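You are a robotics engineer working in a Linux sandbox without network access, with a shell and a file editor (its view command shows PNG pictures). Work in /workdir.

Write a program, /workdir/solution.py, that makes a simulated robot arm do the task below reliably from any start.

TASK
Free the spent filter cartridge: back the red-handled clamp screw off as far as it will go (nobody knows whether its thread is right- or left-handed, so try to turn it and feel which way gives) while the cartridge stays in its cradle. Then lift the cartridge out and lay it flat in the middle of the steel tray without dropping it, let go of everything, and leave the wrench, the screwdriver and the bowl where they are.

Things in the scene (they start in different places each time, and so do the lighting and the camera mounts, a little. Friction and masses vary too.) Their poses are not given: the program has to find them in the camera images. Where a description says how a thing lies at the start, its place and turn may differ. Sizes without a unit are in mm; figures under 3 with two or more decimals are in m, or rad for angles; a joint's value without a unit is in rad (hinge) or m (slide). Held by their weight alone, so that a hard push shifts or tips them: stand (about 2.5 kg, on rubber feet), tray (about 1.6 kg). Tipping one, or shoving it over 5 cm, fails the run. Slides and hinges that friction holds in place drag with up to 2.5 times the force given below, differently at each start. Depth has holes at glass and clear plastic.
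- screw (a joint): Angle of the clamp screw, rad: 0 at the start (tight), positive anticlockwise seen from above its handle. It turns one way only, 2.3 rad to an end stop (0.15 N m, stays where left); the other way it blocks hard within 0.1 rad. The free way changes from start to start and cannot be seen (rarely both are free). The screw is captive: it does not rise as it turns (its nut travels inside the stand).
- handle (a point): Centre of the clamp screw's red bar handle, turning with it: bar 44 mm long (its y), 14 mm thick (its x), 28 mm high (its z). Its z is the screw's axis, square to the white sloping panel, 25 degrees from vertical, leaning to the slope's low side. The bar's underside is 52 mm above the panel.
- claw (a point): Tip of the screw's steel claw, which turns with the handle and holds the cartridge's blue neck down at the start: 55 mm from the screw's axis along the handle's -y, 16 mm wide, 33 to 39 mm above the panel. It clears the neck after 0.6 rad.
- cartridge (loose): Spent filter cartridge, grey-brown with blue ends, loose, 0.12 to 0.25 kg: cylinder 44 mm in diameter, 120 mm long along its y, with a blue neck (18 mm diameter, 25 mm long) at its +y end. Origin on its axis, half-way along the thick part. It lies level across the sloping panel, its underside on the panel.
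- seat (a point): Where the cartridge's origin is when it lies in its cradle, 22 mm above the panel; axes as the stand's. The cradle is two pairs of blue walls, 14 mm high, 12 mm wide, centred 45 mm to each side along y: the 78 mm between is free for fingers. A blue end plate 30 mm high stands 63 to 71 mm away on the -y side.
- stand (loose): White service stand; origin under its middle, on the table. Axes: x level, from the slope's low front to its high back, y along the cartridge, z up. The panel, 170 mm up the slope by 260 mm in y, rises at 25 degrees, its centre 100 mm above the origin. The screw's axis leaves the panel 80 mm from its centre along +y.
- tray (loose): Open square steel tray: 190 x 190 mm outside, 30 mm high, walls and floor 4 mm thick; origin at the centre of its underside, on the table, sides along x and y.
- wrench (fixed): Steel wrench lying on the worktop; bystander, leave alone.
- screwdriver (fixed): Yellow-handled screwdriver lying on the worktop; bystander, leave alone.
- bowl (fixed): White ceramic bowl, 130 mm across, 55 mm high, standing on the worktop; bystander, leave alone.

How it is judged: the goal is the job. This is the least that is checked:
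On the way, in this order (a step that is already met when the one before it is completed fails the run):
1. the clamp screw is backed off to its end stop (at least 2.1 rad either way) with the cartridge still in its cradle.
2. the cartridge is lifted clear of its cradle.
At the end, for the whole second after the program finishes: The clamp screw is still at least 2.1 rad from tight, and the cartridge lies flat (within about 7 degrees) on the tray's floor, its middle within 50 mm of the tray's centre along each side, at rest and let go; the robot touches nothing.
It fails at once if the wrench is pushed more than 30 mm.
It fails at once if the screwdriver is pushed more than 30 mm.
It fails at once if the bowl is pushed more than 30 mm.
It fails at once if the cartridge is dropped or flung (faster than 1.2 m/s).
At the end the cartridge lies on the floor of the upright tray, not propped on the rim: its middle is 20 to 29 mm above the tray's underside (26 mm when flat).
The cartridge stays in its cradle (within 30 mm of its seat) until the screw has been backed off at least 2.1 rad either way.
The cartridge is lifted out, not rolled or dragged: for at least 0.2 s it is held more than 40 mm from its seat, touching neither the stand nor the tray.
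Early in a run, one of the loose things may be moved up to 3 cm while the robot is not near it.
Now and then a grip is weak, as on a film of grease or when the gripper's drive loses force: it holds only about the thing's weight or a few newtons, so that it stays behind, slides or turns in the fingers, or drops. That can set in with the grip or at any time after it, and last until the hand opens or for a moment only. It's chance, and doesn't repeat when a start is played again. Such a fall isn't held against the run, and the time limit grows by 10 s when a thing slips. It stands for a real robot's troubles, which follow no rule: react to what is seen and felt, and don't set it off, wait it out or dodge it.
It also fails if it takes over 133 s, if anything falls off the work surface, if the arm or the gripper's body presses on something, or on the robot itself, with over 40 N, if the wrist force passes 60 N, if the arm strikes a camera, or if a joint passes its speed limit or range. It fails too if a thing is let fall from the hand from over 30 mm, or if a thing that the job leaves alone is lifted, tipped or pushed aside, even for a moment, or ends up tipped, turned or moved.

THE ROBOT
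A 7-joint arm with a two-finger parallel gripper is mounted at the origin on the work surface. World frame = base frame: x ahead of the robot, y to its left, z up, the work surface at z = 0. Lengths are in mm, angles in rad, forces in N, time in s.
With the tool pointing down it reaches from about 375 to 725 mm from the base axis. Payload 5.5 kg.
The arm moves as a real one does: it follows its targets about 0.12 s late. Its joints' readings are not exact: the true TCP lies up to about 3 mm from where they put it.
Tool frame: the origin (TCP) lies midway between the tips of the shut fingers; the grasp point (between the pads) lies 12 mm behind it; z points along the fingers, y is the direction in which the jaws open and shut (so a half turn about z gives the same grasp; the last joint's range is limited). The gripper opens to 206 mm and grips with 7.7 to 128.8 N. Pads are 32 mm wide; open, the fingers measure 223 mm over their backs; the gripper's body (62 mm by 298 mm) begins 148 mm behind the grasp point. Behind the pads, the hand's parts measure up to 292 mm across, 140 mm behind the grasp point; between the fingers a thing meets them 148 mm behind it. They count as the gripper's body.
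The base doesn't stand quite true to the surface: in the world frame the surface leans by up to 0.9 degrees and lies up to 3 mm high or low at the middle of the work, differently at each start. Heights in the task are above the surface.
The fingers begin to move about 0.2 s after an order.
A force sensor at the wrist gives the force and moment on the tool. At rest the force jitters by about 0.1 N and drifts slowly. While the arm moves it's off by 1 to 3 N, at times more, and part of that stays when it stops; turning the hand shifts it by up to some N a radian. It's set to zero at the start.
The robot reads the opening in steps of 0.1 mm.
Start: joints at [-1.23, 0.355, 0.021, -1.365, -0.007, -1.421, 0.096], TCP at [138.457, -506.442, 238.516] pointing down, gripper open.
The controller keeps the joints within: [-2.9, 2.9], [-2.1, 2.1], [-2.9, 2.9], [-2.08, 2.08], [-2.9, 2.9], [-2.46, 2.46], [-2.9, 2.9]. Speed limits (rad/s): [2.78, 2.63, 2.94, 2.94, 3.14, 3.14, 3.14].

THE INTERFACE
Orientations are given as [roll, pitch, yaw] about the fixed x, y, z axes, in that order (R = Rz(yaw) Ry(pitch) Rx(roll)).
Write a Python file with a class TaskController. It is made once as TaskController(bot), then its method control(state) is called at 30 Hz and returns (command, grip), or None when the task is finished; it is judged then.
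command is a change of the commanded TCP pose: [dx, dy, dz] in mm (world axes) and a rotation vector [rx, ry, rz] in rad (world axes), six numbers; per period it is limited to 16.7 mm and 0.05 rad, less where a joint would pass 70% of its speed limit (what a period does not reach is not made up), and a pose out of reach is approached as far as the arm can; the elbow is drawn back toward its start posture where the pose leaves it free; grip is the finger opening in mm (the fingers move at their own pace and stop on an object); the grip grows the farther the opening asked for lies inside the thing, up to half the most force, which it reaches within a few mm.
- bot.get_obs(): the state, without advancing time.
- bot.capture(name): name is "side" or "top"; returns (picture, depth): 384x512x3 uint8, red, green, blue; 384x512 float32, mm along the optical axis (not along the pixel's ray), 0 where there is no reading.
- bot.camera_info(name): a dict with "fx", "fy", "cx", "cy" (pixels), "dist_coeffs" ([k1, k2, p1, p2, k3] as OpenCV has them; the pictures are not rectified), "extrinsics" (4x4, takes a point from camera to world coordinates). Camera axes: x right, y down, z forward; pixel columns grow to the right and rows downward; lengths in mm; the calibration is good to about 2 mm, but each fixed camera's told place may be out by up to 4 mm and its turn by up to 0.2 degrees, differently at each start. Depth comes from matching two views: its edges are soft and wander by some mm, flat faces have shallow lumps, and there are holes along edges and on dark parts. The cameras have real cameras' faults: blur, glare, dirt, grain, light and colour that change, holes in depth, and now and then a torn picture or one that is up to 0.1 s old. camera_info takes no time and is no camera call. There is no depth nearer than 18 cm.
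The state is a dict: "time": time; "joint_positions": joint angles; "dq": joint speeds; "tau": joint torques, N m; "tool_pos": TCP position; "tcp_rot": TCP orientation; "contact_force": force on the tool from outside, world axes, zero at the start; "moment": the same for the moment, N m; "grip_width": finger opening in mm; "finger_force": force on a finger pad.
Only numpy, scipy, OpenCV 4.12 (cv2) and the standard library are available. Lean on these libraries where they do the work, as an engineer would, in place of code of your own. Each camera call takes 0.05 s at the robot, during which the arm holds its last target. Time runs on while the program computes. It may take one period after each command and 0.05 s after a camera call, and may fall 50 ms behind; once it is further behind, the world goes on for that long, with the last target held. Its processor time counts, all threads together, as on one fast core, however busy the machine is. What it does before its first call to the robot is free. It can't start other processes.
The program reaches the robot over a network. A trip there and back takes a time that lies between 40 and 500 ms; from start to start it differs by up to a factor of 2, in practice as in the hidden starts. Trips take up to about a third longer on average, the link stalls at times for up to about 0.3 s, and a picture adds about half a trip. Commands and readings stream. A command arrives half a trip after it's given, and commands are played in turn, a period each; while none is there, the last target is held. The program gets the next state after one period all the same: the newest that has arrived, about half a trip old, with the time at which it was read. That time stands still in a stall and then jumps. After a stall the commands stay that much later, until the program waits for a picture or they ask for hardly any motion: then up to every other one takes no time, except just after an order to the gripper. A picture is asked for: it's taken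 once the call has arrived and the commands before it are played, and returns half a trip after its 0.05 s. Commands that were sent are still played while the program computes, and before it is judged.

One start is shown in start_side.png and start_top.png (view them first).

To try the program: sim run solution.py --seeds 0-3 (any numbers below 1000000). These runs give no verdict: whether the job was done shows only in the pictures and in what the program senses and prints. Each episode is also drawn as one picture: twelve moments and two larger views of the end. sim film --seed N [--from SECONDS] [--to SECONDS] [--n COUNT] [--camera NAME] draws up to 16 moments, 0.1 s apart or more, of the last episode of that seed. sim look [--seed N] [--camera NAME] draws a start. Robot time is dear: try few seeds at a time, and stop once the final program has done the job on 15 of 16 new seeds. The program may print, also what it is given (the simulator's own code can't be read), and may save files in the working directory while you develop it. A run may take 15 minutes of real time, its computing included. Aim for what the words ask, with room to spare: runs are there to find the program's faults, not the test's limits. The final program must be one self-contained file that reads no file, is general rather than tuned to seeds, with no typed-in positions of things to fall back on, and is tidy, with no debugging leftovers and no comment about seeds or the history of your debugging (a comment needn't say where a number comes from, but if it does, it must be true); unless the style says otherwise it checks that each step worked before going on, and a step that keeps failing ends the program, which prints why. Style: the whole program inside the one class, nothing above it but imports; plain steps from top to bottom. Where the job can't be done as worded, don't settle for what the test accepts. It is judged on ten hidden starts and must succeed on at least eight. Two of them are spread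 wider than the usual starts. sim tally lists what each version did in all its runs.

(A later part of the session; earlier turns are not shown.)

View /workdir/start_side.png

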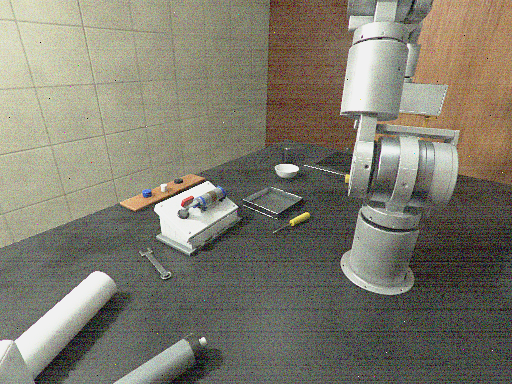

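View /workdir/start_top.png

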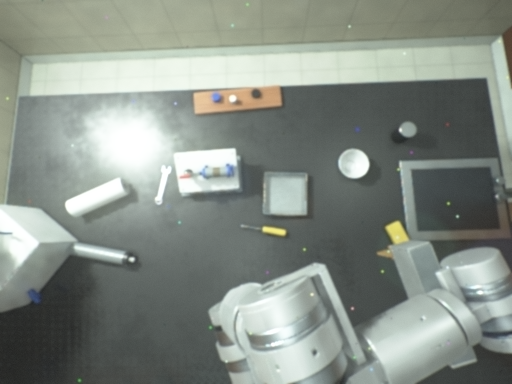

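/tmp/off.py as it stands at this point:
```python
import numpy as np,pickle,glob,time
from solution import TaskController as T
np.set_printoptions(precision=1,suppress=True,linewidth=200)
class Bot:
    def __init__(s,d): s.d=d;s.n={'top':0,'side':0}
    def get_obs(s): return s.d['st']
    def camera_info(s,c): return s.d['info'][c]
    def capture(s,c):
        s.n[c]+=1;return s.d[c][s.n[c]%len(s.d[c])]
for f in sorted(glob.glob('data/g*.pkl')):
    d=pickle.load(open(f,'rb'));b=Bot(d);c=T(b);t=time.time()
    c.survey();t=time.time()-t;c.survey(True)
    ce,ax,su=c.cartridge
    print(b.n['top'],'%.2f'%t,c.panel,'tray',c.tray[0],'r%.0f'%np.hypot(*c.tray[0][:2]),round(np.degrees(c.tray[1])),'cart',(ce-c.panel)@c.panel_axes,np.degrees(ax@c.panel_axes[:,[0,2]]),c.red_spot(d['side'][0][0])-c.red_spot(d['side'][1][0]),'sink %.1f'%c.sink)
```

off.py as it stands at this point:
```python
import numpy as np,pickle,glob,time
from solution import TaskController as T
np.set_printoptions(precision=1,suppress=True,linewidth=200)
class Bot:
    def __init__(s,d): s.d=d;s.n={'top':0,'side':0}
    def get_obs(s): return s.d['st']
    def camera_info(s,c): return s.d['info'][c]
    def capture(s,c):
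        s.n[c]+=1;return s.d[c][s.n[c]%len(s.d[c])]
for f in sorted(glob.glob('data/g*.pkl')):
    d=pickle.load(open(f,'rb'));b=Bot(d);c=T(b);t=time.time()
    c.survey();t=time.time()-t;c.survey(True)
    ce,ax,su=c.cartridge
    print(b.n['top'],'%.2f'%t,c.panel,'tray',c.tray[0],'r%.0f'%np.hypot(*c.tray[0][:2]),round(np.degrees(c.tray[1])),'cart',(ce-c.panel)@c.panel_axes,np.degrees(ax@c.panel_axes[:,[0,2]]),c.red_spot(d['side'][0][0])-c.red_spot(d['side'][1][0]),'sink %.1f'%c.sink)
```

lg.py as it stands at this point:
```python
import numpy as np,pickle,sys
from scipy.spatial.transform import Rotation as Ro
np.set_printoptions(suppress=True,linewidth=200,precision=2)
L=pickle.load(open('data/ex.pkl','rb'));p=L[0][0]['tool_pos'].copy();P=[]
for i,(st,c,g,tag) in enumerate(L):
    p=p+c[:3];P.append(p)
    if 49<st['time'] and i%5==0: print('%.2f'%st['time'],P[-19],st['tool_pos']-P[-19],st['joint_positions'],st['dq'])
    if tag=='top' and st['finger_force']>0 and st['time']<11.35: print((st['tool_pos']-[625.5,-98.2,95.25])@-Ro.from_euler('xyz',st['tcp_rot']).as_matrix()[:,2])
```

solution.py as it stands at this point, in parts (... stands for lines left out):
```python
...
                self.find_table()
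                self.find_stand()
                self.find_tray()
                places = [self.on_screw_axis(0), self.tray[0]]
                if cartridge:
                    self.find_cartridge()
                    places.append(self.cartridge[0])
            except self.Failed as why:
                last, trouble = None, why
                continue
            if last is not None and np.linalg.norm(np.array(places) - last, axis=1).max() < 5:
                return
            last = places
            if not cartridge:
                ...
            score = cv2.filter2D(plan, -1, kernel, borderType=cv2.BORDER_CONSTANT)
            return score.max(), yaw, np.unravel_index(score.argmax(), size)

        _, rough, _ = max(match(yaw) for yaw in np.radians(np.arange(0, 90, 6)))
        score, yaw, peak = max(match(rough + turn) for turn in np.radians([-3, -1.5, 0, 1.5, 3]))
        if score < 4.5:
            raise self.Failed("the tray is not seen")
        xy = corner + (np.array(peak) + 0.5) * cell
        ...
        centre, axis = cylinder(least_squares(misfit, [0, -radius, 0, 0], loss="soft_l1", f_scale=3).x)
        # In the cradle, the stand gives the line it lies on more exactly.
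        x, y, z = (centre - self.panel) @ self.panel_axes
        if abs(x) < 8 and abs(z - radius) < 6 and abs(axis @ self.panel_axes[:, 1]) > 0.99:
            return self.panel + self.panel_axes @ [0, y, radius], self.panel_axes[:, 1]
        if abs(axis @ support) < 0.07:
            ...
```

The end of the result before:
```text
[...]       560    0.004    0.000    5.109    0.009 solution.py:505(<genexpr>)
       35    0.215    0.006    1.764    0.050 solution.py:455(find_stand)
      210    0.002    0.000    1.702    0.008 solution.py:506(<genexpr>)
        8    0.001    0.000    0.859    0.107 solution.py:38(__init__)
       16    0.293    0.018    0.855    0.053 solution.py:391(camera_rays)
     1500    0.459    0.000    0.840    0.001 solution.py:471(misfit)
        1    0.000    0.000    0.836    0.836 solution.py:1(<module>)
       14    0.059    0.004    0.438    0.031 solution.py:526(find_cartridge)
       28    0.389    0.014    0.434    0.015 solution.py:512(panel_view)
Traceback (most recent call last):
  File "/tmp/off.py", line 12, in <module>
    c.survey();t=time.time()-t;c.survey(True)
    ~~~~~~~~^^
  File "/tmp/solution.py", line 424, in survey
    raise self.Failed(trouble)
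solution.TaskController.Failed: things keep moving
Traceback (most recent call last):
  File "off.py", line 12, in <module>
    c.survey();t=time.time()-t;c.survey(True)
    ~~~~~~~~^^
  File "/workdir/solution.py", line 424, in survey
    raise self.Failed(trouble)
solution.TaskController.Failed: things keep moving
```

```bash
cd /workdir; python3 - <<'E'
s=open('solution.py').read()
s=s.replace('''        _, rough, _ = max(match(yaw) for yaw in np.radians(np.arange(0, 90, 6)))
        score, yaw, peak = max(match(rough + turn) for turn in np.radians([-3, -1.5, 0, 1.5, 3]))
''','''        _, rough, _ = max(match(yaw) for yaw in np.radians(np.arange(0, 90, 9)))
        score, yaw, peak = max(match(rough + turn) for turn in np.radians([-3, 0, 3]))
''')
s=s.replace('''                places = [self.on_screw_axis(0), self.tray[0]]
                if cartridge:
                    self.find_cartridge()
                    places.append(self.cartridge[0])
''','''                if cartridge:
                    self.find_cartridge()
''')
s=s.replace('''            if last is not None and np.linalg.norm(np.array(places) - last, axis=1).max() < 5:
''','''            places = np.array([self.on_screw_axis(0), self.tray[0], self.cartridge[0] if cartridge else self.panel])
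            if last is not None and all(np.linalg.norm(places - last, axis=1) < (4, 10, 8)):
''')
open('solution.py','w').write(s)
E
sed 's/        if score < 4.5:/        print("%.1f"%score,end=" ")\n&/; s/        if abs(x) < 8 and/        print(np.array([x,y,z]),np.degrees(axis@self.panel_axes[:,[0,2]]),end=" ")\n&/' solution.py > /tmp/solution.py; python3 /tmp/off.py | cut -c1-150
cat > tail.py <<'E'

import pickle as _pk, inspect as _ins
_Base = TaskController
class TaskController(_Base):
    def __init__(s, bot):
        s.log=[]; s.caps=[]; s.lasttag=None; s.seg=[]
        class B:
            get_obs=staticmethod(bot.get_obs); camera_info=staticmethod(bot.camera_info)
            def capture(_, n):
                r=bot.capture(n); s.caps.append((n,s.state['time'],r)); return r
        super().__init__(B())
    def control(s, st):
        r = super().control(st)
        g=s.steps; names=[]
        while g is not None and g.gi_frame is not None:
            names.append(g.gi_code.co_name); g=g.gi_yieldfrom
        tag='/'.join(n for n in names[1:3] if n not in('step',))
        s.log.append((st,tag,s.pos,s.up,s.yaw,s.grip))
        key=names[1] if len(names)>1 else 'end'
        if key!=s.lasttag:
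            if s.seg:
                F=np.array([x['contact_force'] for x in s.seg]);F=np.linalg.norm(F-F[0],axis=1).max()
                print('%s>%.0f F%.0f q4%.2f'%(s.lasttag[:8],st['time'],F,min(x['joint_positions'][3] for x in s.seg)),end=' | ')
            s.seg=[];s.lasttag=key
        s.seg.append(st)
        if r is None:
            np.set_printoptions(precision=1,suppress=True)
            name='data/r_%d_%d.pkl'%tuple(s.panel[:2].round(-1))
            print('\n',name,'bias',s.bias@s.panel_axes,'sink %.1f'%s.sink,'tray',s.tray[0],'cart-tray',s.cartridge[0]-s.tray[0] if hasattr(s,'cartridge') else None)
            _pk.dump((s.log,s.caps,{c:s.bot.camera_info(c) for c in('top','side')}),open(name,'wb'))
        return r
E
cat solution.py tail.py > dev.py; sim run dev.py --seeds 0-2
```

```text
10.3 10.1 10.1 [ -2.6 -45.1  22.2] [-0.3 -0.7] 10.0 [ -1.4 -46.1  21.1] [ 2.4 -2.1] 4 0.48 [626.  -98.5  97.8] tray [662.  262.   -1.9] r712 0 cart [ 
8.7 9.1 8.9 [ -2.5 -37.5  21.8] [-0.1  0.5] 9.3 [ -1.6 -36.6  21.7] [2.4 0.7] 4 0.36 [505.4  80.8 102.3] tray [ 702.  -170.    -0.3] r722 81 cart [  0
9.7 9.9 9.8 [ -2.4 -39.7  19.8] [-1.9  1.3] 10.2 [ -2.3 -41.8  20.3] [-1.8  2. ] 4 0.34 [ 633.9 -200.7   99.3] tray [630.  258.   -0.7] r681 81 cart [
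9.1 8.9 9.2 [ -1.1 -44.3  20.4] [1.2 0.8] 8.9 [ -2.  -42.6  20.2] [ 1.7 -0.6] 4 0.41 [599.3  63.4 101.6] tray [ 558. -254.   -1.] r613 6 cart [  0.  -
9.4 9.7 9.4 [ -3.6 -41.4  22.1] [-1.5  1.7] 9.7 [ -0.8 -40.1  21. ] [-1.1  0.7] 4 0.35 [ 630.  -291.3   95.3] tray [626. 110.   1.] r636 78 cart [ -0.
8.7 8.7 8.7 [  0.3 -44.6  21.9] [-0.7 -1.2] 8.7 [ -0.6 -45.   22.2] [-2.4  0.5] 4 0.34 [575.  136.9  99.2] tray [ 622.  -150.    -1.1] r640 -3 cart [ 
9.2 9.2 9.2 [ -0.4 -40.   21.1] [-2.4  2.8] 9.2 [ -0.1 -40.8  22.4] [-0.3  1.2] 4 0.34 [ 594.7 -148.6   99.4] tray [554.  154.    3.5] r575 9 cart [  
8.9 8.9 8.9 [ -1.9 -42.9  21.5] [-0.7  1.2] 8.9 [ -1.9 -39.2  21.7] [-2.7  1.5] 4 0.36 [579.6 169.2  99.1] tray [ 606.  -238.    -0.3] r651 84 cart [ 
9.7 9.4 9.7 [ -2.9 -38.8  21.2] [-2.8  1. ] 9.4 [ -4.4 -38.6  21.3] [-0.5  1.1] 4 0.41 [561.5  61.9 101.1] tray [ 674.  -222.    -3.5] r710 6 cart [  
9.0 9.3 9.0 [ -2.9 -41.3  21.1] [2.1 1.3] 9.3 [ -2.7 -40.3  20.4] [-1.9  1.8] 4 0.42 [536.4  97.3 100.9] tray [ 526.  -206.     1.1] r565 -3 cart [ -0
9.4 9.5 9.4 [ -2.6 -38.   21.3] [ 1.6 -1.5] 9.5 [ -2.5 -40.1  21.3] [ 1.5 -1.3] 4 0.46 [ 522.  -172.4  101.7] tray [642.  230.   -1.6] r682 9 cart [ -
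9.2 9.3 9.2 [ -3.1 -37.4  20.9] [-0.4  0.5] 9.3 [ -1.2 -37.8  20.8] [-1.   1.2] 4 0.44 [496.  155.6  97.7] tray [ 682.  -214.    -0.2] r715 81 cart [ 
9.2 9.8 9.2 [ -2.7 -43.   22. ] [-3.2 -0.7] 9.8 [ -4.5 -45.4  22.6] [-5.7 -0.3] 4 0.48 [ 530.5 -103.5  100.2] tray [510.  218.   -2.5] r555 81 cart [ 
9.6 9.3 9.6 [ -3.4 -41.   21.1] [-0.9 -0.2] 9.3 [ -3.5 -41.3  21.2] [ 2.1 -1.9] 4 0.48 [599.3 -86.5 101.6] tray [622.  298.    3.3] r690 78 cart [ -0.
9.5 9.3 9.5 [ -2.3 -43.4  21. ] [-2.5 -1. ] 9.3 [ -1.1 -41.3  21.2] [-2.9  0.1] 4 0.51 [673.7 -58.3 100.3] tray [562.  238.   -1.3] r610 6 cart [ -0. 
9.0 9.1 9.0 [ -3.2 -41.3  20.9] [2.4 0.8] 9.1 [ -4.4 -40.3  20.9] [ 1.4 -0.1] 4 0.48 [527.2 115.7 103.1] tray [ 530.  -242.    -2.7] r583 -3 cart [  0
seed 0: ran (76.36 s, 0.62 s of it while the program computed)
  peaks (forces smoothed over 0.04 s; joint_speed as a share of its limit): {'wrist_N': 26.47, 'joint_speed': 0.39}
  printed:
    hover_ov>6 F5 q4-1.88 | centre_o>23 F7 q4-1.87 | The screw reached its end stop at -2.31 rad.
    back_off>38 F25 q4-1.81 | go_home>43 F2 q4-1.76 | pick_car>58 F9 q4-1.83 | lay_cart>69 F17 q4-1.76 | Done: the screw is backed off and the cartridge lies in the tray.
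    go_home>73 F7 q4-1.38 | 
     data/r_600_60.pkl bias [ 0.5 -1.3 -0. ] sink 1.0 tray [ 562.  -270.    -1.2] cart-tray [-0.   3.2 25.5]
seed 1: ran (74.71 s, 0.57 s of it while the program computed)
  peaks (forces smoothed over 0.04 s; joint_speed as a share of its limit): {'wrist_N': 14.93, 'joint_speed': 0.41}
  printed:
    hover_ov>5 F6 q4-1.81 | centre_o>19 F10 q4-1.84 | The handle turned in the fingers at 19 s.
    The screw reached its end stop at +2.32 rad.
    back_off>36 F17 q4-1.84 | go_home>41 F5 q4-1.82 | pick_car>54 F6 q4-1.43 | lay_cart>65 F17 q4-1.41 | Done: the screw is backed off and the cartridge lies in the tray.
    go_home>72 F6 q4-1.28 | 
     data/r_630_-100.pkl bias [-1.9 -3.9  0. ] sink -2.0 tray [686.  254.   -2.3] cart-tray [-2.2  2.2 25.4]
seed 2: ran (84.53 s, 0.57 s of it while the program computed)
  peaks (forces smoothed over 0.04 s; joint_speed as a share of its limit): {'wrist_N': 25.34, 'joint_speed': 0.71}
  printed:
    hover_ov>6 F3 q4-2.07 | centre_o>22 F15 q4-2.07 | The handle turned in the fingers at 23 s.
    The screw reached its end stop at +2.32 rad.
    back_off>45 F29 q4-2.07 | go_home>49 F3 q4-2.06 | pick_car>65 F8 q4-2.03 | lay_cart>75 F15 q4-1.99 | Done: the screw is backed off and the cartridge lies in the tray.
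    go_home>81 F3 q4-1.23 | 
     data/r_510_80.pkl bias [-0.9 -2.2 -0. ] sink 1.5 tray [ 714. -158.    0.] cart-tray [ 6.4 -3.2 23.4]
seed 0 drawn, picture: /workdir/pics/film_21_0.png
seed 1 drawn, picture: /workdir/pics/film_21_1.png
seed 2 drawn, picture: /workdir/pics/film_21_2.png
3 run
```

View /workdir/pics/film_21_2.png

```bash
cd /workdir; cat > lg.py <<'E'
import numpy as np,pickle,sys
from scipy.spatial.transform import Rotation as Ro
np.set_printoptions(suppress=True,linewidth=220,precision=2,floatmode='fixed')
L,caps,info=pickle.load(open(sys.argv[1],'rb'));a,b,n=float(sys.argv[2]),float(sys.argv[3]),int(sys.argv[4])
for i,(st,tag,p,up,yaw,g) in enumerate(L):
    R=Ro.from_euler('xyz',st['tcp_rot']).as_matrix()
    if a<st['time']<b and i%n==0: print('%.2f'%st['time'],tag.split('/')[-1][:10],'z%.1f'%p[2],(st['tool_pos']-p)@R,'yaw%.3f'%yaw,'F',(st['contact_force']@R).round(1),'M',st['moment']@R,'g %.1f %.1f %.1f'%(g,st['grip_width'],st['finger_force']),st['joint_positions'][[0,2,6]])
E
python3 lg.py data/r_510_80.pkl 12 45 6
```

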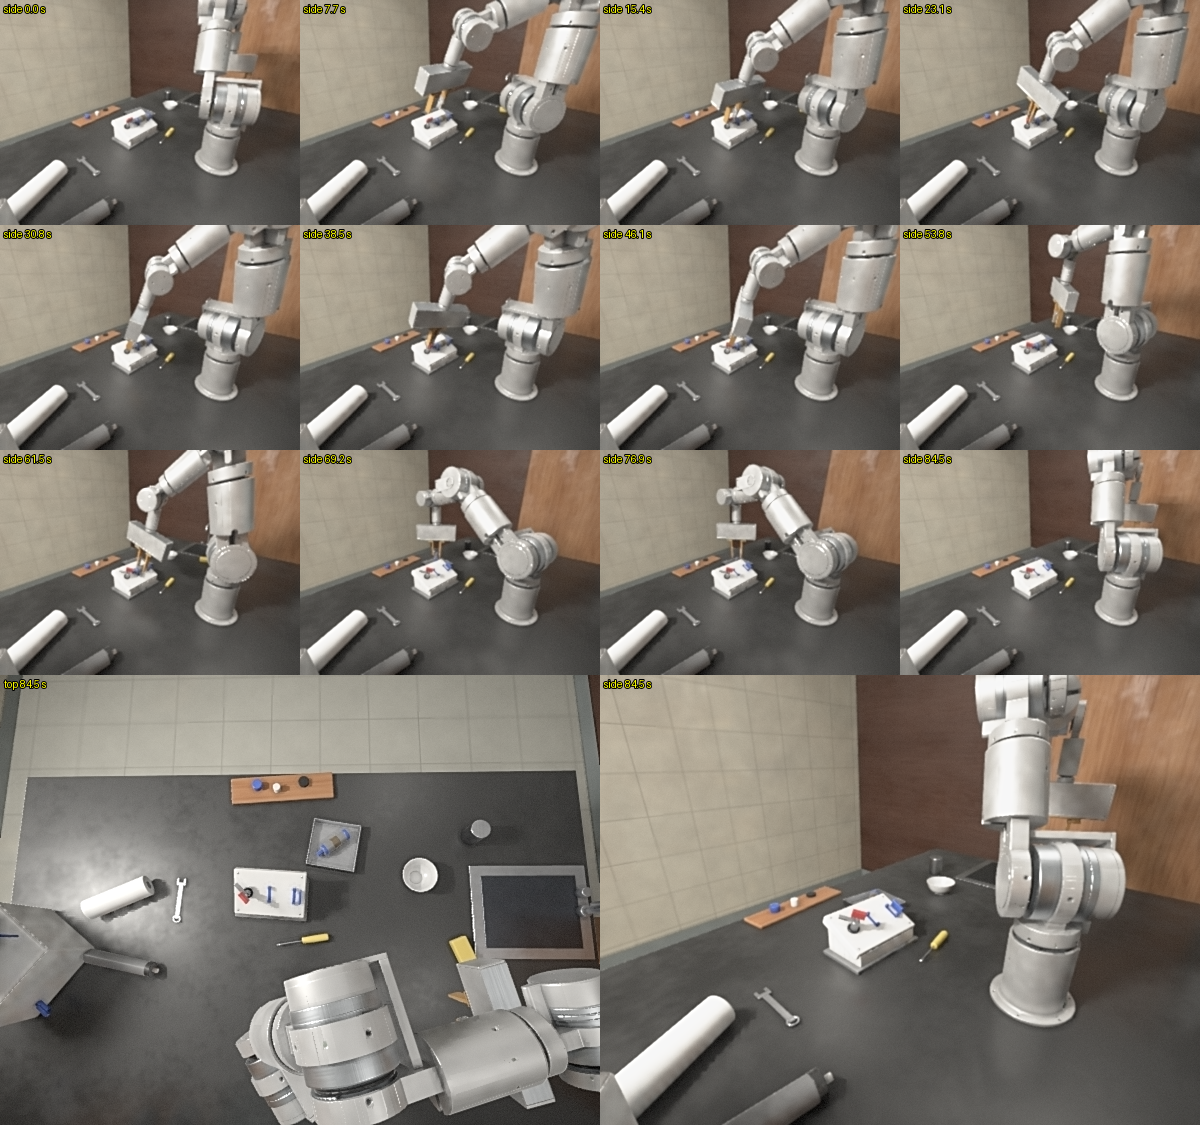

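```text
12.11 centre_jaw z157.4 [ 0.11  0.66 -0.26] yaw-0.070 F [-0.30 -0.60  0.00] M [-0.04 -0.97 -0.00] g 53.6 56.4 0.0 [ 1.13 -0.51  0.98]
12.32 centre_jaw z157.4 [ 0.10  0.66 -0.26] yaw-0.070 F [-0.30 -0.50 -0.20] M [-0.05 -0.97 -0.01] g 52.8 55.7 0.0 [ 1.13 -0.51  0.98]
12.52 centre_jaw z157.4 [ 0.11  0.66 -0.26] yaw-0.070 F [-0.20 -0.60 -0.10] M [-0.04 -0.98 -0.02] g 52.0 54.8 0.0 [ 1.13 -0.51  0.98]
12.72 centre_jaw z157.4 [ 0.11  0.67 -0.26] yaw-0.070 F [-0.20 -0.60 -0.10] M [-0.05 -0.97 -0.01] g 51.2 54.1 0.0 [ 1.13 -0.51  0.98]
12.91 centre_jaw z157.4 [ 0.11  0.66 -0.26] yaw-0.070 F [-0.10 -0.60 -0.10] M [-0.04 -0.97 -0.02] g 50.4 53.4 0.0 [ 1.13 -0.51  0.98]
13.12 centre_jaw z157.4 [ 0.11  0.66 -0.26] yaw-0.070 F [-0.30 -0.60 -0.00] M [-0.05 -0.98 -0.03] g 49.6 52.5 0.0 [ 1.13 -0.51  0.98]
13.32 centre_jaw z157.4 [ 0.11  0.66 -0.26] yaw-0.070 F [-0.10 -0.60 -0.10] M [-0.06 -0.97 -0.02] g 48.8 51.6 0.0 [ 1.13 -0.51  0.98]
13.50 centre_jaw z157.4 [ 0.11  0.66 -0.26] yaw-0.070 F [-0.10 -0.50 -0.20] M [-0.04 -0.98 -0.00] g 48.0 50.9 0.0 [ 1.13 -0.51  0.98]
13.72 centre_jaw z157.4 [ 0.11  0.66 -0.26] yaw-0.070 F [-0.00 -0.50 -0.20] M [-0.05 -0.99 -0.02] g 47.2 50.0 0.0 [ 1.13 -0.51  0.98]
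13.92 centre_jaw z157.4 [ 0.11  0.66 -0.26] yaw-0.070 F [-0.10 -0.70 -0.10] M [-0.06 -0.98 -0.02] g 46.4 49.2 0.0 [ 1.13 -0.51  0.98]
14.12 centre_jaw z157.4 [ 0.12  0.66 -0.26] yaw-0.070 F [-0.30 -0.60 -0.00] M [-0.05 -0.97 -0.01] g 45.6 48.5 0.0 [ 1.13 -0.51  0.98]
14.32 centre_jaw z157.4 [ 0.11  0.66 -0.26] yaw-0.070 F [-0.10 -0.70 -0.20] M [-0.05 -0.97 -0.02] g 44.8 47.6 0.0 [ 1.13 -0.51  0.98]
14.52 centre_jaw z157.4 [ 0.09  0.52 -0.25] yaw-0.070 F [ 0.10  2.90 -1.50] M [-1.13 -0.90 -0.03] g 46.9 46.9 1.8 [ 1.13 -0.51  0.98]
14.72 pause z157.4 [ 0.07 -1.35 -0.25] yaw-0.070 F [ 0.80  8.80 -4.40] M [-2.95 -0.78 -0.05] g 68.0 46.2 4.8 [ 1.13 -0.51  0.98]
14.92 pause z157.4 [ 0.12 -1.11 -0.24] yaw-0.070 F [-0.30 11.70 -5.80] M [-3.79 -1.01 -0.03] g 68.0 45.4 6.2 [ 1.13 -0.51  0.98]
15.12 glide z157.4 [ 0.23 -0.29 -0.24] yaw-0.038 F [-2.40  2.60 -1.50] M [-1.13 -1.52  0.01] g 68.0 44.5 1.8 [ 1.13 -0.51  0.97]
15.32 glide z157.4 [ 0.77  1.12 -0.55] yaw0.080 F [-0.20 -0.80 -0.40] M [-0.09 -0.96 -0.02] g 68.0 46.7 0.0 [ 1.14 -0.52  0.97]
15.52 glide z157.4 [ 0.59  0.72 -0.61] yaw0.272 F [-0.10 -1.00 -0.60] M [-0.06 -0.98 -0.02] g 68.0 66.9 0.0 [ 1.14 -0.52  0.97]
15.72 glide z157.4 [ 0.54  0.65 -0.63] yaw0.516 F [-0.10 -0.80 -0.20] M [-0.01 -0.98 -0.00] g 68.0 67.9 0.0 [ 1.14 -0.52  0.93]
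15.92 glide z157.4 [ 0.44  0.72 -0.63] yaw0.783 F [-0.20 -2.00 -0.70] M [ 0.09 -0.98 -0.01] g 68.0 68.1 0.0 [ 1.14 -0.52  0.80]
16.12 glide z157.4 [ 0.30  0.78 -0.63] yaw1.042 F [-0.50 -1.60 -0.40] M [ 0.29 -0.94 -0.01] g 68.0 68.1 0.0 [ 1.14 -0.52  0.61]
16.32 glide z157.4 [ 0.10  0.83 -0.63] yaw1.263 F [ 0.20 -1.50 -0.70] M [ 0.49 -0.84 -0.01] g 68.0 68.1 0.0 [ 1.14 -0.52  0.37]
16.52 glide z157.4 [-0.12  0.83 -0.63] yaw1.420 F [-0.30 -1.10 -0.50] M [ 0.69 -0.67 -0.02] g 68.0 68.1 0.0 [ 1.14 -0.52  0.10]
16.72 glide z157.4 [-0.28  0.72 -0.62] yaw1.496 F [-0.30 -1.70 -0.40] M [ 0.83 -0.47 -0.04] g 68.0 68.1 0.0 [ 1.14 -0.52 -0.15]
16.92 arrive z157.4 [ 0.30  0.14 -0.55] yaw1.501 F [ 0.20 -0.90 -1.20] M [ 0.91 -0.28 -0.03] g 68.0 68.1 0.0 [ 1.14 -0.52 -0.37]
17.11 arrive z157.4 [ 0.30  0.18 -0.44] yaw1.501 F [ 1.20 -1.80 -0.40] M [ 0.94 -0.14 -0.04] g 68.0 68.1 0.0 [ 1.14 -0.52 -0.52]
17.32 arrive z157.4 [ 0.42  0.14 -0.35] yaw1.501 F [ 1.00 -1.70 -0.40] M [ 0.96 -0.07 -0.05] g 68.0 68.1 0.0 [ 1.14 -0.51 -0.60]
17.52 centre_jaw z157.4 [ 0.98  0.38 -0.47] yaw1.501 F [ 0.90 -1.60 -0.20] M [ 0.95 -0.06 -0.03] g 31.2 68.1 0.0 [ 1.13 -0.51 -0.60]
17.72 centre_jaw z157.4 [-0.12  0.53 -0.33] yaw1.501 F [ 0.70 -1.70 -0.20] M [ 0.95 -0.07 -0.03] g 30.4 68.1 0.0 [ 1.13 -0.51 -0.60]
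17.92 centre_jaw z157.4 [-0.17  0.68 -0.32] yaw1.501 F [ 0.70 -1.80 -0.40] M [ 0.95 -0.06 -0.04] g 29.6 68.1 0.0 [ 1.13 -0.51 -0.60]
18.12 centre_jaw z157.4 [-0.10  0.75 -0.34] yaw1.501 F [ 0.80 -1.50 -0.10] M [ 0.93 -0.07 -0.02] g 28.8 48.4 0.0 [ 1.13 -0.51 -0.60]
18.31 centre_jaw z157.4 [-0.09  0.78 -0.35] yaw1.501 F [ 1.00 -1.50 -0.40] M [ 0.94 -0.05 -0.03] g 28.0 31.2 0.0 [ 1.13 -0.51 -0.60]
18.52 centre_jaw z157.4 [-0.09  0.79 -0.35] yaw1.501 F [ 1.00 -1.80 -0.40] M [ 0.94 -0.08 -0.04] g 27.2 30.1 0.0 [ 1.13 -0.51 -0.60]
18.72 centre_jaw z157.4 [-0.08  0.79 -0.36] yaw1.501 F [ 1.00 -1.70 -0.30] M [ 0.95 -0.08 -0.03] g 26.4 29.3 0.0 [ 1.13 -0.51 -0.60]
18.91 centre_jaw z157.4 [-0.13  0.75 -0.36] yaw1.501 F [ 1.10 -1.70 -0.20] M [ 0.94 -0.05 -0.03] g 25.6 28.5 0.0 [ 1.13 -0.51 -0.60]
19.12 centre_jaw z157.4 [-0.45  0.53 -0.36] yaw1.501 F [ 1.10 -1.70 -0.50] M [ 0.93 -0.07 -0.04] g 24.8 27.6 0.0 [ 1.13 -0.51 -0.60]
19.32 centre_jaw z157.4 [-0.46  0.53 -0.36] yaw1.501 F [ 1.20 -1.60 -0.50] M [ 0.94 -0.07 -0.03] g 24.0 26.9 0.0 [ 1.13 -0.51 -0.60]
19.52 centre_jaw z157.4 [-0.46  0.53 -0.35] yaw1.501 F [ 1.10 -1.70 -0.50] M [ 0.95 -0.07 -0.04] g 23.2 26.0 0.0 [ 1.13 -0.51 -0.60]
19.71 centre_jaw z157.4 [-0.46  0.53 -0.36] yaw1.501 F [ 1.00 -1.70 -0.50] M [ 0.93 -0.06 -0.03] g 22.4 25.3 0.0 [ 1.13 -0.51 -0.60]
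19.92 centre_jaw z157.4 [-0.46  0.53 -0.36] yaw1.501 F [ 1.00 -1.80 -0.50] M [ 0.93 -0.05 -0.03] g 21.6 24.4 0.0 [ 1.13 -0.51 -0.60]
20.12 centre_jaw z157.4 [-0.46  0.53 -0.35] yaw1.501 F [ 1.10 -1.60 -0.50] M [ 0.94 -0.08 -0.04] g 20.8 23.7 0.0 [ 1.13 -0.51 -0.60]
20.32 centre_jaw z157.4 [-0.46  0.53 -0.36] yaw1.501 F [ 1.20 -1.70 -0.60] M [ 0.94 -0.07 -0.04] g 20.0 22.9 0.0 [ 1.13 -0.51 -0.60]
20.52 centre_jaw z157.4 [-0.46  0.53 -0.36] yaw1.501 F [ 0.90 -1.80 -0.50] M [ 0.95 -0.05 -0.04] g 19.2 22.1 0.0 [ 1.13 -0.51 -0.60]
20.71 centre_jaw z157.4 [-0.46  0.53 -0.35] yaw1.501 F [ 1.10 -1.70 -0.30] M [ 0.95 -0.07 -0.04] g 18.4 21.3 0.0 [ 1.13 -0.51 -0.60]
20.91 centre_jaw z157.4 [-0.45  0.53 -0.36] yaw1.501 F [ 1.00 -1.80 -0.50] M [ 0.95 -0.06 -0.05] g 17.6 20.4 0.0 [ 1.13 -0.51 -0.60]
21.12 centre_jaw z157.4 [-0.46  0.53 -0.36] yaw1.501 F [ 1.00 -1.80 -0.50] M [ 0.94 -0.06 -0.05] g 16.8 19.7 0.0 [ 1.13 -0.51 -0.60]
21.32 centre_jaw z157.4 [-0.45  0.53 -0.36] yaw1.501 F [ 1.00 -1.70 -0.50] M [ 0.94 -0.06 -0.05] g 16.0 18.8 0.0 [ 1.13 -0.51 -0.60]
21.52 centre_jaw z157.4 [-0.46  0.53 -0.36] yaw1.501 F [ 1.00 -1.90 -0.40] M [ 0.94 -0.08 -0.04] g 15.2 18.1 0.0 [ 1.13 -0.51 -0.60]
21.72 centre_jaw z157.4 [-0.45  0.52 -0.36] yaw1.501 F [ 0.90 -2.40 -0.70] M [ 1.16 -0.06 -0.05] g 14.4 17.2 0.4 [ 1.13 -0.51 -0.60]
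21.91 squeeze z157.0 [-0.54  1.36 -0.35] yaw1.501 F [ 2.70 -7.20 -1.10] M [ 2.53  0.52 -0.03] g 16.9 16.6 2.7 [ 1.13 -0.51 -0.60]
22.12 squeeze z157.0 [-0.52  1.05 -0.34] yaw1.501 F [ 2.20 -8.80 -1.50] M [ 3.06  0.38 -0.03] g 13.7 15.7 3.6 [ 1.13 -0.51 -0.60]
22.32 squeeze z157.0 [-0.55  0.88 -0.34] yaw1.501 F [  3.00 -12.00  -1.40] M [ 3.96  0.59 -0.02] g 13.7 15.0 5.1 [ 1.13 -0.51 -0.60]
22.51 pause z157.0 [-0.41  0.89 -0.70] yaw1.501 F [ 0.90 -1.80 -0.60] M [ 0.93 -0.01 -0.03] g 64.0 15.9 0.0 [ 1.13 -0.51 -0.60]
22.72 pause z157.0 [-1.41  0.76 -0.95] yaw1.501 F [ -0.70 -10.30   7.50] M [ 3.42 -0.52 -0.04] g 64.0 14.1 4.2 [ 1.14 -0.52 -0.60]
22.92 arrive z157.0 [-1.45  0.53 -1.06] yaw1.533 F [ 0.10 -7.40 13.90] M [ 2.61 -0.26 -0.03] g 64.0 14.0 10.6 [ 1.14 -0.52 -0.60]
23.11 arrive z157.0 [-1.34  0.44 -0.77] yaw1.533 F [-1.90 -5.70 -9.70] M [ 2.13 -0.76  0.03] g 64.0 14.0 10.6 [ 1.14 -0.52 -0.60]
23.32 arrive z157.0 [-0.57  0.89 -0.65] yaw1.533 F [ 0.90 -1.70 -0.90] M [ 0.97 -0.05 -0.03] g 64.0 41.7 0.0 [ 1.14 -0.52 -0.61]
23.52 squeeze z157.0 [-0.59  0.58 -0.46] yaw1.533 F [ 0.60 -1.80 -0.70] M [ 0.94 -0.03 -0.03] g 13.7 63.7 0.0 [ 1.14 -0.52 -0.63]
23.72 squeeze z157.0 [-0.62  0.53 -0.41] yaw1.533 F [ 0.70 -1.80 -0.80] M [ 0.95 -0.04 -0.03] g 13.7 63.9 0.0 [ 1.14 -0.52 -0.64]
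23.91 squeeze z157.0 [-0.62  0.52 -0.41] yaw1.533 F [ 0.70 -1.70 -0.90] M [ 0.94 -0.03 -0.05] g 13.7 63.9 0.0 [ 1.14 -0.52 -0.64]
24.12 squeeze z157.0 [-0.62  0.51 -0.40] yaw1.533 F [ 0.70 -1.70 -0.70] M [ 0.92 -0.04 -0.04] g 13.7 63.9 0.0 [ 1.14 -0.52 -0.64]
24.32 squeeze z157.0 [-0.62  0.52 -0.40] yaw1.533 F [ 0.60 -1.70 -0.60] M [ 0.91 -0.03 -0.01] g 13.7 27.9 0.0 [ 1.14 -0.52 -0.64]
24.52 squeeze z157.0 [-0.53  0.28 -0.37] yaw1.533 F [ 0.10 -3.30 -1.90] M [ 1.41 -0.21  0.23] g 13.7 14.3 19.1 [ 1.14 -0.52 -0.64]
24.72 turn_screw z157.0 [-0.53  0.29 -0.36] yaw1.530 F [ 0.10 -3.20 -1.90] M [ 1.42 -0.21  0.22] g 13.7 14.3 20.9 [ 1.14 -0.52 -0.64]
24.91 turn_screw z157.0 [-0.53  0.30 -0.36] yaw1.522 F [ 0.20 -3.30 -2.00] M [ 1.40 -0.21  0.23] g 13.7 14.3 20.9 [ 1.14 -0.52 -0.64]
25.11 turn_screw z157.0 [-0.53  0.32 -0.35] yaw1.514 F [ 0.10 -3.20 -1.80] M [ 1.41 -0.20  0.22] g 13.7 14.3 20.9 [ 1.14 -0.52 -0.64]
25.32 turn_screw z157.0 [-0.51  0.33 -0.35] yaw1.506 F [-0.00 -3.50 -1.70] M [ 1.42 -0.23  0.14] g 13.7 14.1 18.9 [ 1.14 -0.52 -0.63]
25.52 turn_screw z157.1 [-0.32  0.24 -0.10] yaw1.498 F [ -2.40  -1.20 -16.70] M [ 0.73 -0.96  0.17] g 13.7 14.1 14.2 [ 1.14 -0.52 -0.63]
25.72 turn_screw z157.1 [-0.37  0.21 -0.03] yaw1.490 F [ -1.50  -0.40 -15.90] M [ 0.55 -0.61  0.06] g 13.7 14.0 10.4 [ 1.14 -0.52 -0.62]
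25.92 turn_screw z157.2 [-0.35  0.14  0.09] yaw1.482 F [ -1.40   1.30 -17.40] M [ 0.16 -0.60 -0.27] g 13.7 14.0 11.0 [ 1.14 -0.52 -0.61]
26.12 turn_screw z157.3 [-0.36  0.06  0.18] yaw1.474 F [ -0.90   2.50 -17.90] M [-0.23 -0.43 -0.29] g 13.7 14.0 11.0 [ 1.15 -0.52 -0.61]
26.32 turn_screw z157.4 [-0.38 -0.05  0.25] yaw1.466 F [ -0.20   3.60 -17.50] M [-0.69 -0.26 -0.28] g 13.7 14.0 11.1 [ 1.15 -0.53 -0.60]
26.51 turn_screw z157.5 [-0.41 -0.19  0.34] yaw1.458 F [  0.60   5.00 -17.20] M [-1.09 -0.08 -0.26] g 13.7 14.0 11.4 [ 1.15 -0.53 -0.59]
26.72 turn_screw z157.6 [-0.45 -0.32  0.42] yaw1.450 F [  0.90   6.50 -17.40] M [-1.59  0.19 -0.26] g 13.7 14.0 11.6 [ 1.15 -0.53 -0.59]
26.92 turn_screw z157.7 [-0.50 -0.49  0.51] yaw1.442 F [  2.00   8.00 -18.20] M [-2.09  0.45 -0.26] g 13.7 14.0 11.8 [ 1.15 -0.53 -0.58]
27.11 turn_screw z157.8 [-0.56 -0.66  0.60] yaw1.434 F [  2.80   9.40 -17.90] M [-2.47  0.68 -0.27] g 13.7 14.0 12.5 [ 1.15 -0.53 -0.57]
27.32 turn_screw z158.0 [-0.63 -0.86  0.70] yaw1.426 F [  4.10  11.30 -19.50] M [-3.01  1.00 -0.26] g 13.7 14.0 12.5 [ 1.15 -0.53 -0.56]
27.52 turn_screw z158.1 [-0.72 -1.05  0.81] yaw1.418 F [  5.10  12.90 -20.60] M [-3.48  1.28 -0.25] g 13.7 14.0 12.7 [ 1.16 -0.54 -0.56]
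27.71 turn_screw z158.2 [-0.75 -1.15  0.88] yaw1.410 F [  5.00  12.40 -18.50] M [-3.30  1.20 -0.26] g 13.7 14.0 12.6 [ 1.16 -0.54 -0.55]
27.92 turn_screw z158.4 [-0.78 -1.25  0.94] yaw1.402 F [  4.70  11.60 -16.90] M [-3.13  1.11 -0.26] g 13.7 14.0 12.6 [ 1.16 -0.54 -0.54]
28.12 turn_screw z158.5 [-0.82 -1.34  1.01] yaw1.394 F [  4.70  11.20 -15.10] M [-2.99  1.03 -0.26] g 13.7 14.0 12.5 [ 1.16 -0.54 -0.54]
28.32 turn_screw z158.6 [-0.86 -1.42  1.06] yaw1.386 F [  4.40  10.70 -14.00] M [-2.77  0.93 -0.36] g 13.7 14.0 13.5 [ 1.16 -0.54 -0.53]
28.52 turn_screw z158.7 [-0.88 -1.51  1.12] yaw1.378 F [  4.10  10.40 -12.70] M [-2.58  0.85 -0.49] g 13.7 14.1 15.7 [ 1.16 -0.54 -0.52]
28.72 pause z158.8 [-0.90 -1.56  1.15] yaw1.373 F [  3.60  10.10 -11.50] M [-2.42  0.78 -0.65] g 64.0 14.1 18.3 [ 1.16 -0.54 -0.52]
28.91 pause z158.8 [-0.89 -1.54  1.14] yaw1.373 F [  4.00   9.50 -10.90] M [-2.29  0.75 -0.75] g 64.0 14.3 21.5 [ 1.16 -0.55 -0.51]
29.12 glide z158.8 [-0.89 -1.51  1.13] yaw1.356 F [ 3.50  9.00 -9.70] M [-2.14  0.68 -0.87] g 64.0 14.3 24.4 [ 1.17 -0.55 -0.50]
29.30 glide z158.8 [-0.88 -1.49  1.13] yaw1.294 F [ 3.10  8.50 -9.90] M [-2.03  0.67 -0.95] g 64.0 14.3 25.6 [ 1.17 -0.55 -0.50]
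29.52 glide z158.8 [-1.64 -2.68  1.39] yaw1.188 F [ 0.50 -2.00 -0.60] M [ 0.97 -0.19 -0.05] g 64.0 50.3 0.0 [ 1.17 -0.55 -0.50]
29.72 glide z158.8 [-1.19 -0.74  0.35] yaw1.040 F [ 1.00 -1.80 -0.70] M [ 0.90 -0.20 -0.03] g 64.0 63.8 0.0 [ 1.17 -0.55 -0.48]
29.91 glide z158.8 [-0.53  0.17 -0.16] yaw0.856 F [ 0.40 -2.20 -0.10] M [ 0.89 -0.25 -0.03] g 64.0 63.9 0.0 [ 1.18 -0.57 -0.43]
30.12 glide z158.8 [-1.52 -0.28 -0.09] yaw0.640 F [ 0.30 -1.50 -0.30] M [ 0.88 -0.36 -0.03] g 64.0 63.9 0.0 [ 1.20 -0.59 -0.33]
30.32 glide z158.8 [-2.68 -0.32 -0.10] yaw0.400 F [ 0.40 -1.40  0.10] M [ 0.82 -0.48 -0.03] g 64.0 63.9 0.0 [ 1.23 -0.62 -0.20]
30.52 glide z158.8 [-4.06 -0.01 -0.10] yaw0.143 F [ 0.50 -1.60 -0.40] M [ 0.71 -0.62 -0.02] g 64.0 63.9 0.0 [ 1.26 -0.66 -0.05]
30.72 glide z158.8 [-4.00  0.66 -0.12] yaw-0.124 F [-0.50 -1.60 -0.90] M [ 0.57 -0.77 -0.03] g 64.0 63.9 0.0 [ 1.30 -0.71  0.13]
30.92 glide z158.8 [-3.79  1.35 -0.14] yaw-0.392 F [-0.50 -0.60 -0.30] M [ 0.37 -0.87 -0.01] g 64.0 63.9 0.0 [ 1.34 -0.77  0.31]
31.12 glide z158.8 [-3.04  1.80 -0.15] yaw-0.654 F [-0.20 -0.60 -0.20] M [ 0.14 -0.96 -0.02] g 64.0 63.9 0.0 [ 1.38 -0.83  0.50]
31.32 glide z158.8 [-0.89  0.93 -0.18] yaw-0.900 F [ 0.10  0.30 -0.60] M [-0.12 -0.97 -0.02] g 64.0 63.9 0.0 [ 1.41 -0.89  0.69]
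31.52 glide z158.8 [ 0.05  0.25 -0.20] yaw-1.125 F [-0.50 -0.70  0.00] M [-0.36 -0.90 -0.01] g 64.0 63.9 0.0 [ 1.43 -0.94  0.87]
31.72 glide z158.8 [ 0.23  0.25 -0.19] yaw-1.320 F [-0.20 -0.70 -0.50] M [-0.57 -0.79 -0.01] g 64.0 63.9 0.0 [ 1.45 -1.00  1.04]
31.92 glide z158.8 [ 0.44  0.15 -0.19] yaw-1.481 F [-0.10 -0.10 -0.50] M [-0.75 -0.63 -0.02] g 64.0 63.9 0.0 [ 1.46 -1.05  1.21]
32.11 glide z158.8 [ 0.59  0.03 -0.18] yaw-1.601 F [0.50 0.40 0.20] M [-0.85 -0.47 -0.01] g 64.0 63.9 0.0 [ 1.46 -1.08  1.35]
32.32 glide z158.8 [ 0.70 -0.13 -0.17] yaw-1.678 F [-0.20  0.10 -0.20] M [-0.92 -0.28 -0.01] g 64.0 63.9 0.0 [ 1.47 -1.12  1.50]
32.52 glide z158.8 [ 0.78 -0.28 -0.16] yaw-1.710 F [ 0.20  0.30 -0.60] M [-0.97 -0.13 -0.02] g 64.0 63.9 0.0 [ 1.47 -1.14  1.62]
32.71 arrive z158.8 [ 0.79 -0.40 -0.16] yaw-1.710 F [ 0.30  0.40 -0.70] M [-0.98 -0.01 -0.01] g 64.0 63.9 0.0 [ 1.47 -1.15  1.71]
32.91 arrive z158.8 [ 0.76 -0.45 -0.17] yaw-1.710 F [ 0.70  0.70 -0.40] M [-0.98  0.06 -0.03] g 64.0 63.9 0.0 [ 1.47 -1.16  1.78]
33.12 squeeze z158.8 [ 1.58 -0.84 -0.32] yaw-1.710 F [ 0.70  0.50 -0.20] M [-0.96  0.10 -0.02] g 13.7 63.9 0.0 [ 1.47 -1.16  1.82]
33.32 squeeze z158.8 [-0.35 -0.71 -0.82] yaw-1.710 F [-0.20  0.50 -0.30] M [-0.96  0.02 -0.02] g 13.7 63.9 0.0 [ 1.47 -1.14  1.84]
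33.51 squeeze z158.8 [-0.63 -0.42 -0.75] yaw-1.710 F [ 0.50  0.50 -0.40] M [-0.97  0.10 -0.02] g 13.7 63.9 0.0 [ 1.47 -1.13  1.85]
33.72 squeeze z158.8 [-0.15  0.04 -0.50] yaw-1.710 F [ 0.60  0.60 -0.60] M [-0.99  0.09 -0.02] g 13.7 63.1 0.0 [ 1.47 -1.12  1.87]
33.92 squeeze z158.8 [-0.46  0.03 -0.51] yaw-1.710 F [ 0.70  0.50 -0.50] M [-0.97  0.10 -0.02] g 13.7 20.9 0.0 [ 1.47 -1.12  1.88]
34.11 squeeze z158.8 [-0.35  1.78 -0.27] yaw-1.710 F [-0.30  5.60 -3.40] M [-2.70 -0.06  0.21] g 13.7 14.1 14.5 [ 1.47 -1.11  1.90]
34.31 turn_screw z158.8 [-0.31  1.70 -0.29] yaw-1.705 F [-0.70  6.50 -2.10] M [-2.90 -0.21  0.22] g 13.7 14.1 15.3 [ 1.47 -1.10  1.91]
34.47 turn_screw z158.7 [-0.30  1.61 -0.27] yaw-1.680 F [-0.80  6.70 -2.90] M [-3.02 -0.20  0.22] g 13.7 14.1 15.2 [ 1.47 -1.10  1.92]
34.71 turn_screw z158.7 [-0.27  1.54 -0.26] yaw-1.641 F [-0.70  6.80 -3.00] M [-3.00 -0.20  0.22] g 13.7 14.1 15.2 [ 1.47 -1.09  1.93]
34.92 turn_screw z158.7 [-0.24  1.45 -0.26] yaw-1.576 F [-1.20  7.10 -2.00] M [-3.09 -0.35  0.23] g 13.7 14.1 15.5 [ 1.46 -1.08  1.94]
35.11 turn_screw z158.7 [-0.25  1.37 -0.24] yaw-1.496 F [-1.00  7.00 -3.20] M [-3.02 -0.29  0.22] g 13.7 14.1 15.5 [ 1.46 -1.08  1.94]
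35.31 turn_screw z158.7 [-0.26  1.28 -0.25] yaw-1.416 F [-1.50  6.50 -2.10] M [-2.97 -0.50  0.24] g 13.7 14.1 15.6 [ 1.46 -1.06  1.92]
35.52 turn_screw z158.7 [-0.31  1.21 -0.25] yaw-1.336 F [-1.70  6.30 -1.60] M [-2.78 -0.56  0.25] g 13.7 14.1 15.6 [ 1.46 -1.05  1.89]
35.70 turn_screw z158.6 [-0.37  1.12 -0.27] yaw-1.256 F [-1.60  5.50 -0.40] M [-2.58 -0.59  0.25] g 13.7 14.1 15.6 [ 1.46 -1.03  1.85]
35.91 turn_screw z158.6 [-0.35  0.97 -0.27] yaw-1.176 F [-3.30  5.70 -0.40] M [-2.70 -1.06  0.23] g 13.7 14.1 15.6 [ 1.45 -1.01  1.80]
36.12 turn_screw z158.6 [-0.37  0.86 -0.28] yaw-1.096 F [-4.00  5.60 -0.30] M [-2.58 -1.22  0.24] g 13.7 14.1 15.6 [ 1.45 -1.00  1.74]
36.32 turn_screw z158.6 [-0.38  0.77 -0.29] yaw-1.016 F [-4.00  4.70 -0.00] M [-2.40 -1.34  0.25] g 13.7 14.1 15.6 [ 1.44 -0.98  1.69]
36.51 turn_screw z158.5 [-0.37  0.68 -0.30] yaw-0.936 F [-3.80  4.70  0.20] M [-2.27 -1.48  0.24] g 13.7 14.1 15.5 [ 1.44 -0.96  1.64]
36.72 turn_screw z158.5 [-0.34  0.58 -0.30] yaw-0.856 F [-4.40  3.90  0.30] M [-2.19 -1.75  0.24] g 13.7 14.1 15.5 [ 1.43 -0.95  1.59]
36.91 turn_screw z158.5 [-0.31  0.50 -0.31] yaw-0.776 F [-4.40  3.90  0.60] M [-2.01 -1.83  0.24] g 13.7 14.1 15.5 [ 1.43 -0.93  1.53]
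37.12 turn_screw z158.5 [-0.25  0.43 -0.31] yaw-0.696 F [-5.40  2.60  0.40] M [-1.87 -2.08  0.24] g 13.7 14.1 15.5 [ 1.42 -0.91  1.48]
37.32 turn_screw z158.4 [-0.21  0.37 -0.32] yaw-0.616 F [-5.30  2.50  0.30] M [-1.70 -2.13  0.24] g 13.7 14.1 15.4 [ 1.41 -0.90  1.42]
37.51 turn_screw z158.4 [-0.12  0.33 -0.32] yaw-0.536 F [-6.00  2.30  0.40] M [-1.52 -2.42  0.26] g 13.7 14.1 15.4 [ 1.41 -0.88  1.37]
37.72 turn_screw z158.4 [-0.07  0.29 -0.32] yaw-0.456 F [-5.90  1.90  0.50] M [-1.31 -2.45  0.25] g 13.7 14.1 15.4 [ 1.40 -0.86  1.31]
37.92 turn_screw z158.4 [-0.02  0.26 -0.33] yaw-0.376 F [-5.80  1.50  0.00] M [-1.15 -2.44  0.25] g 13.7 14.1 15.3 [ 1.39 -0.84  1.26]
38.10 turn_screw z158.3 [ 0.06  0.25 -0.32] yaw-0.296 F [-6.10  1.30  0.40] M [-0.95 -2.62  0.24] g 13.7 14.1 15.3 [ 1.38 -0.83  1.20]
38.32 turn_screw z158.3 [ 0.12  0.26 -0.33] yaw-0.216 F [-6.40  0.40 -0.10] M [-0.75 -2.59  0.25] g 13.7 14.1 15.2 [ 1.37 -0.81  1.14]
38.51 turn_screw z158.3 [ 0.20  0.27 -0.33] yaw-0.136 F [-6.50 -0.20  0.50] M [-0.51 -2.75  0.25] g 13.7 14.1 15.2 [ 1.36 -0.79  1.08]
38.72 turn_screw z158.3 [ 0.25  0.30 -0.33] yaw-0.056 F [-6.40 -0.70  0.20] M [-0.31 -2.70  0.24] g 13.7 14.1 15.1 [ 1.35 -0.78  1.02]
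38.92 turn_screw z158.2 [ 0.29  0.33 -0.33] yaw0.024 F [-5.70 -1.00  0.20] M [-0.19 -2.66  0.24] g 13.7 14.1 15.1 [ 1.33 -0.76  0.96]
39.12 turn_screw z158.2 [ 0.35  0.33 -0.33] yaw0.104 F [-5.80 -0.60  0.00] M [-0.15 -2.73  0.25] g 13.7 14.1 15.1 [ 1.32 -0.74  0.90]
39.32 turn_screw z158.2 [ 0.43  0.33 -0.30] yaw0.184 F [-6.70 -0.20 -2.00] M [-0.21 -2.90  0.24] g 13.7 14.1 15.0 [ 1.31 -0.72  0.83]
39.52 turn_screw z158.2 [ 0.53  0.33 -0.25] yaw0.264 F [-7.40 -0.10 -4.00] M [-0.29 -3.21  0.26] g 13.7 14.1 14.9 [ 1.30 -0.71  0.77]
39.72 turn_screw z158.2 [ 0.67  0.34 -0.19] yaw0.344 F [-8.30  0.80 -6.00] M [-0.39 -3.49  0.24] g 13.7 14.0 14.0 [ 1.29 -0.69  0.70]
39.91 turn_screw z158.2 [ 0.84  0.35 -0.12] yaw0.423 F [-9.70  0.80 -7.80] M [-0.45 -3.75  0.24] g 13.7 14.0 13.8 [ 1.28 -0.68  0.64]
40.11 turn_screw z158.2 [ 1.01  0.36 -0.05] yaw0.483 F [-10.20   0.90  -8.50] M [-0.46 -4.01  0.24] g 13.7 14.0 13.7 [ 1.27 -0.66  0.57]
40.32 turn_screw z158.2 [1.19 0.41 0.02] yaw0.522 F [-10.90   1.10  -8.80] M [-0.46 -4.22  0.23] g 13.7 14.0 13.1 [ 1.25 -0.65  0.50]
40.52 turn_screw z158.2 [1.27 0.47 0.06] yaw0.548 F [-10.90   0.30  -8.60] M [-0.19 -4.15  0.23] g 13.7 14.0 13.3 [ 1.24 -0.64  0.43]
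40.72 turn_screw z158.2 [1.28 0.53 0.07] yaw0.565 F [-10.30   0.10  -6.40] M [ 0.02 -4.03  0.23] g 13.7 14.0 13.2 [ 1.24 -0.63  0.37]
40.91 turn_screw z158.2 [1.31 0.58 0.07] yaw0.577 F [-9.70 -0.60 -4.40] M [ 0.14 -3.91  0.23] g 13.7 14.0 13.1 [ 1.23 -0.62  0.33]
41.12 turn_screw z158.1 [1.33 0.60 0.06] yaw0.585 F [-9.50 -0.20 -2.40] M [ 0.19 -3.73  0.23] g 13.7 14.0 13.0 [ 1.23 -0.62  0.30]
41.32 turn_screw z158.1 [1.38 0.60 0.04] yaw0.593 F [-8.80 -0.50 -0.90] M [ 0.23 -3.58  0.22] g 13.7 14.0 13.0 [ 1.23 -0.62  0.29]
41.52 turn_screw z158.1 [1.41 0.61 0.01] yaw0.601 F [-8.40 -0.10  1.00] M [ 0.23 -3.40  0.23] g 13.7 14.0 13.0 [ 1.23 -0.62  0.27]
41.71 turn_screw z158.1 [ 1.44  0.60 -0.02] yaw0.609 F [-7.60 -0.60  2.40] M [ 0.25 -3.21  0.23] g 13.7 14.0 13.0 [ 1.23 -0.61  0.27]
41.91 turn_screw z158.0 [ 1.47  0.61 -0.06] yaw0.617 F [-7.20 -0.60  3.40] M [ 0.27 -3.01  0.23] g 13.7 14.0 13.0 [ 1.23 -0.61  0.26]
42.11 turn_screw z158.0 [ 1.50  0.62 -0.10] yaw0.625 F [-6.50 -1.00  4.40] M [ 0.30 -2.83  0.24] g 13.7 14.0 13.0 [ 1.23 -0.61  0.25]
42.32 turn_screw z157.9 [ 1.56  0.59 -0.15] yaw0.633 F [-6.80 -0.30  6.10] M [ 0.20 -2.91  0.23] g 13.7 14.0 13.0 [ 1.23 -0.61  0.24]
42.51 turn_screw z157.9 [ 1.38  0.56 -0.26] yaw0.641 F [-1.80  0.80 10.30] M [-0.12 -1.44  0.21] g 13.7 14.0 13.2 [ 1.23 -0.61  0.24]
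42.72 turn_screw z157.8 [ 1.33  0.49 -0.37] yaw0.649 F [-2.10  0.40 11.00] M [ 0.03 -1.52  0.23] g 13.7 14.0 13.1 [ 1.22 -0.61  0.23]
42.92 turn_screw z157.8 [ 1.39  0.48 -0.45] yaw0.657 F [-3.10  0.20 12.20] M [ 0.08 -1.73  0.23] g 13.7 14.0 13.1 [ 1.22 -0.61  0.22]
43.11 turn_screw z157.7 [ 1.39  0.48 -0.50] yaw0.665 F [-2.80 -0.40 10.90] M [ 0.16 -1.57  0.24] g 13.7 14.0 13.1 [ 1.22 -0.61  0.21]
43.32 turn_screw z157.6 [ 1.29  0.44 -0.59] yaw0.673 F [-1.20 -0.20 10.50] M [ 0.20 -1.10  0.24] g 13.7 14.0 13.1 [ 1.22 -0.61  0.20]
43.52 turn_screw z157.6 [ 1.27  0.46 -0.65] yaw0.681 F [-0.20 -0.70 10.20] M [ 0.28 -0.86  0.23] g 13.7 14.0 13.1 [ 1.22 -0.61  0.20]
43.72 turn_screw z157.5 [ 1.20  0.47 -0.67] yaw0.689 F [ 1.50 -0.80  7.60] M [ 0.32 -0.41  0.24] g 13.7 14.0 13.1 [ 1.22 -0.61  0.19]
43.92 turn_screw z157.5 [ 1.13  0.47 -0.68] yaw0.697 F [ 2.80 -0.90  5.40] M [0.38 0.01 0.42] g 13.7 14.1 16.2 [ 1.22 -0.61  0.18]
44.12 pause z157.5 [ 1.00  0.50 -0.65] yaw0.701 F [ 5.00 -1.20  1.80] M [0.53 0.78 0.63] g 64.0 14.1 20.2 [ 1.22 -0.61  0.17]
44.32 pause z157.5 [ 1.02  0.53 -0.65] yaw0.701 F [ 4.70 -1.60  0.90] M [0.61 0.64 0.83] g 64.0 14.3 24.3 [ 1.22 -0.61  0.17]
44.51 wait_for_f z157.5 [ 0.97  0.53 -0.61] yaw0.701 F [ 5.70 -1.50 -1.90] M [0.58 0.95 1.03] g 64.0 14.3 28.4 [ 1.22 -0.61  0.16]
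44.71 wait_for_f z157.5 [ 0.94  0.55 -0.58] yaw0.701 F [ 6.50 -2.00 -4.20] M [0.66 1.19 1.18] g 64.0 14.4 31.5 [ 1.22 -0.60  0.15]
44.91 wait_for_f z157.5 [-1.63  0.63 -0.19] yaw0.701 F [-0.30 -1.90 -0.60] M [ 0.67 -0.74 -0.02] g 64.0 40.1 0.0 [ 1.22 -0.60  0.15]
```

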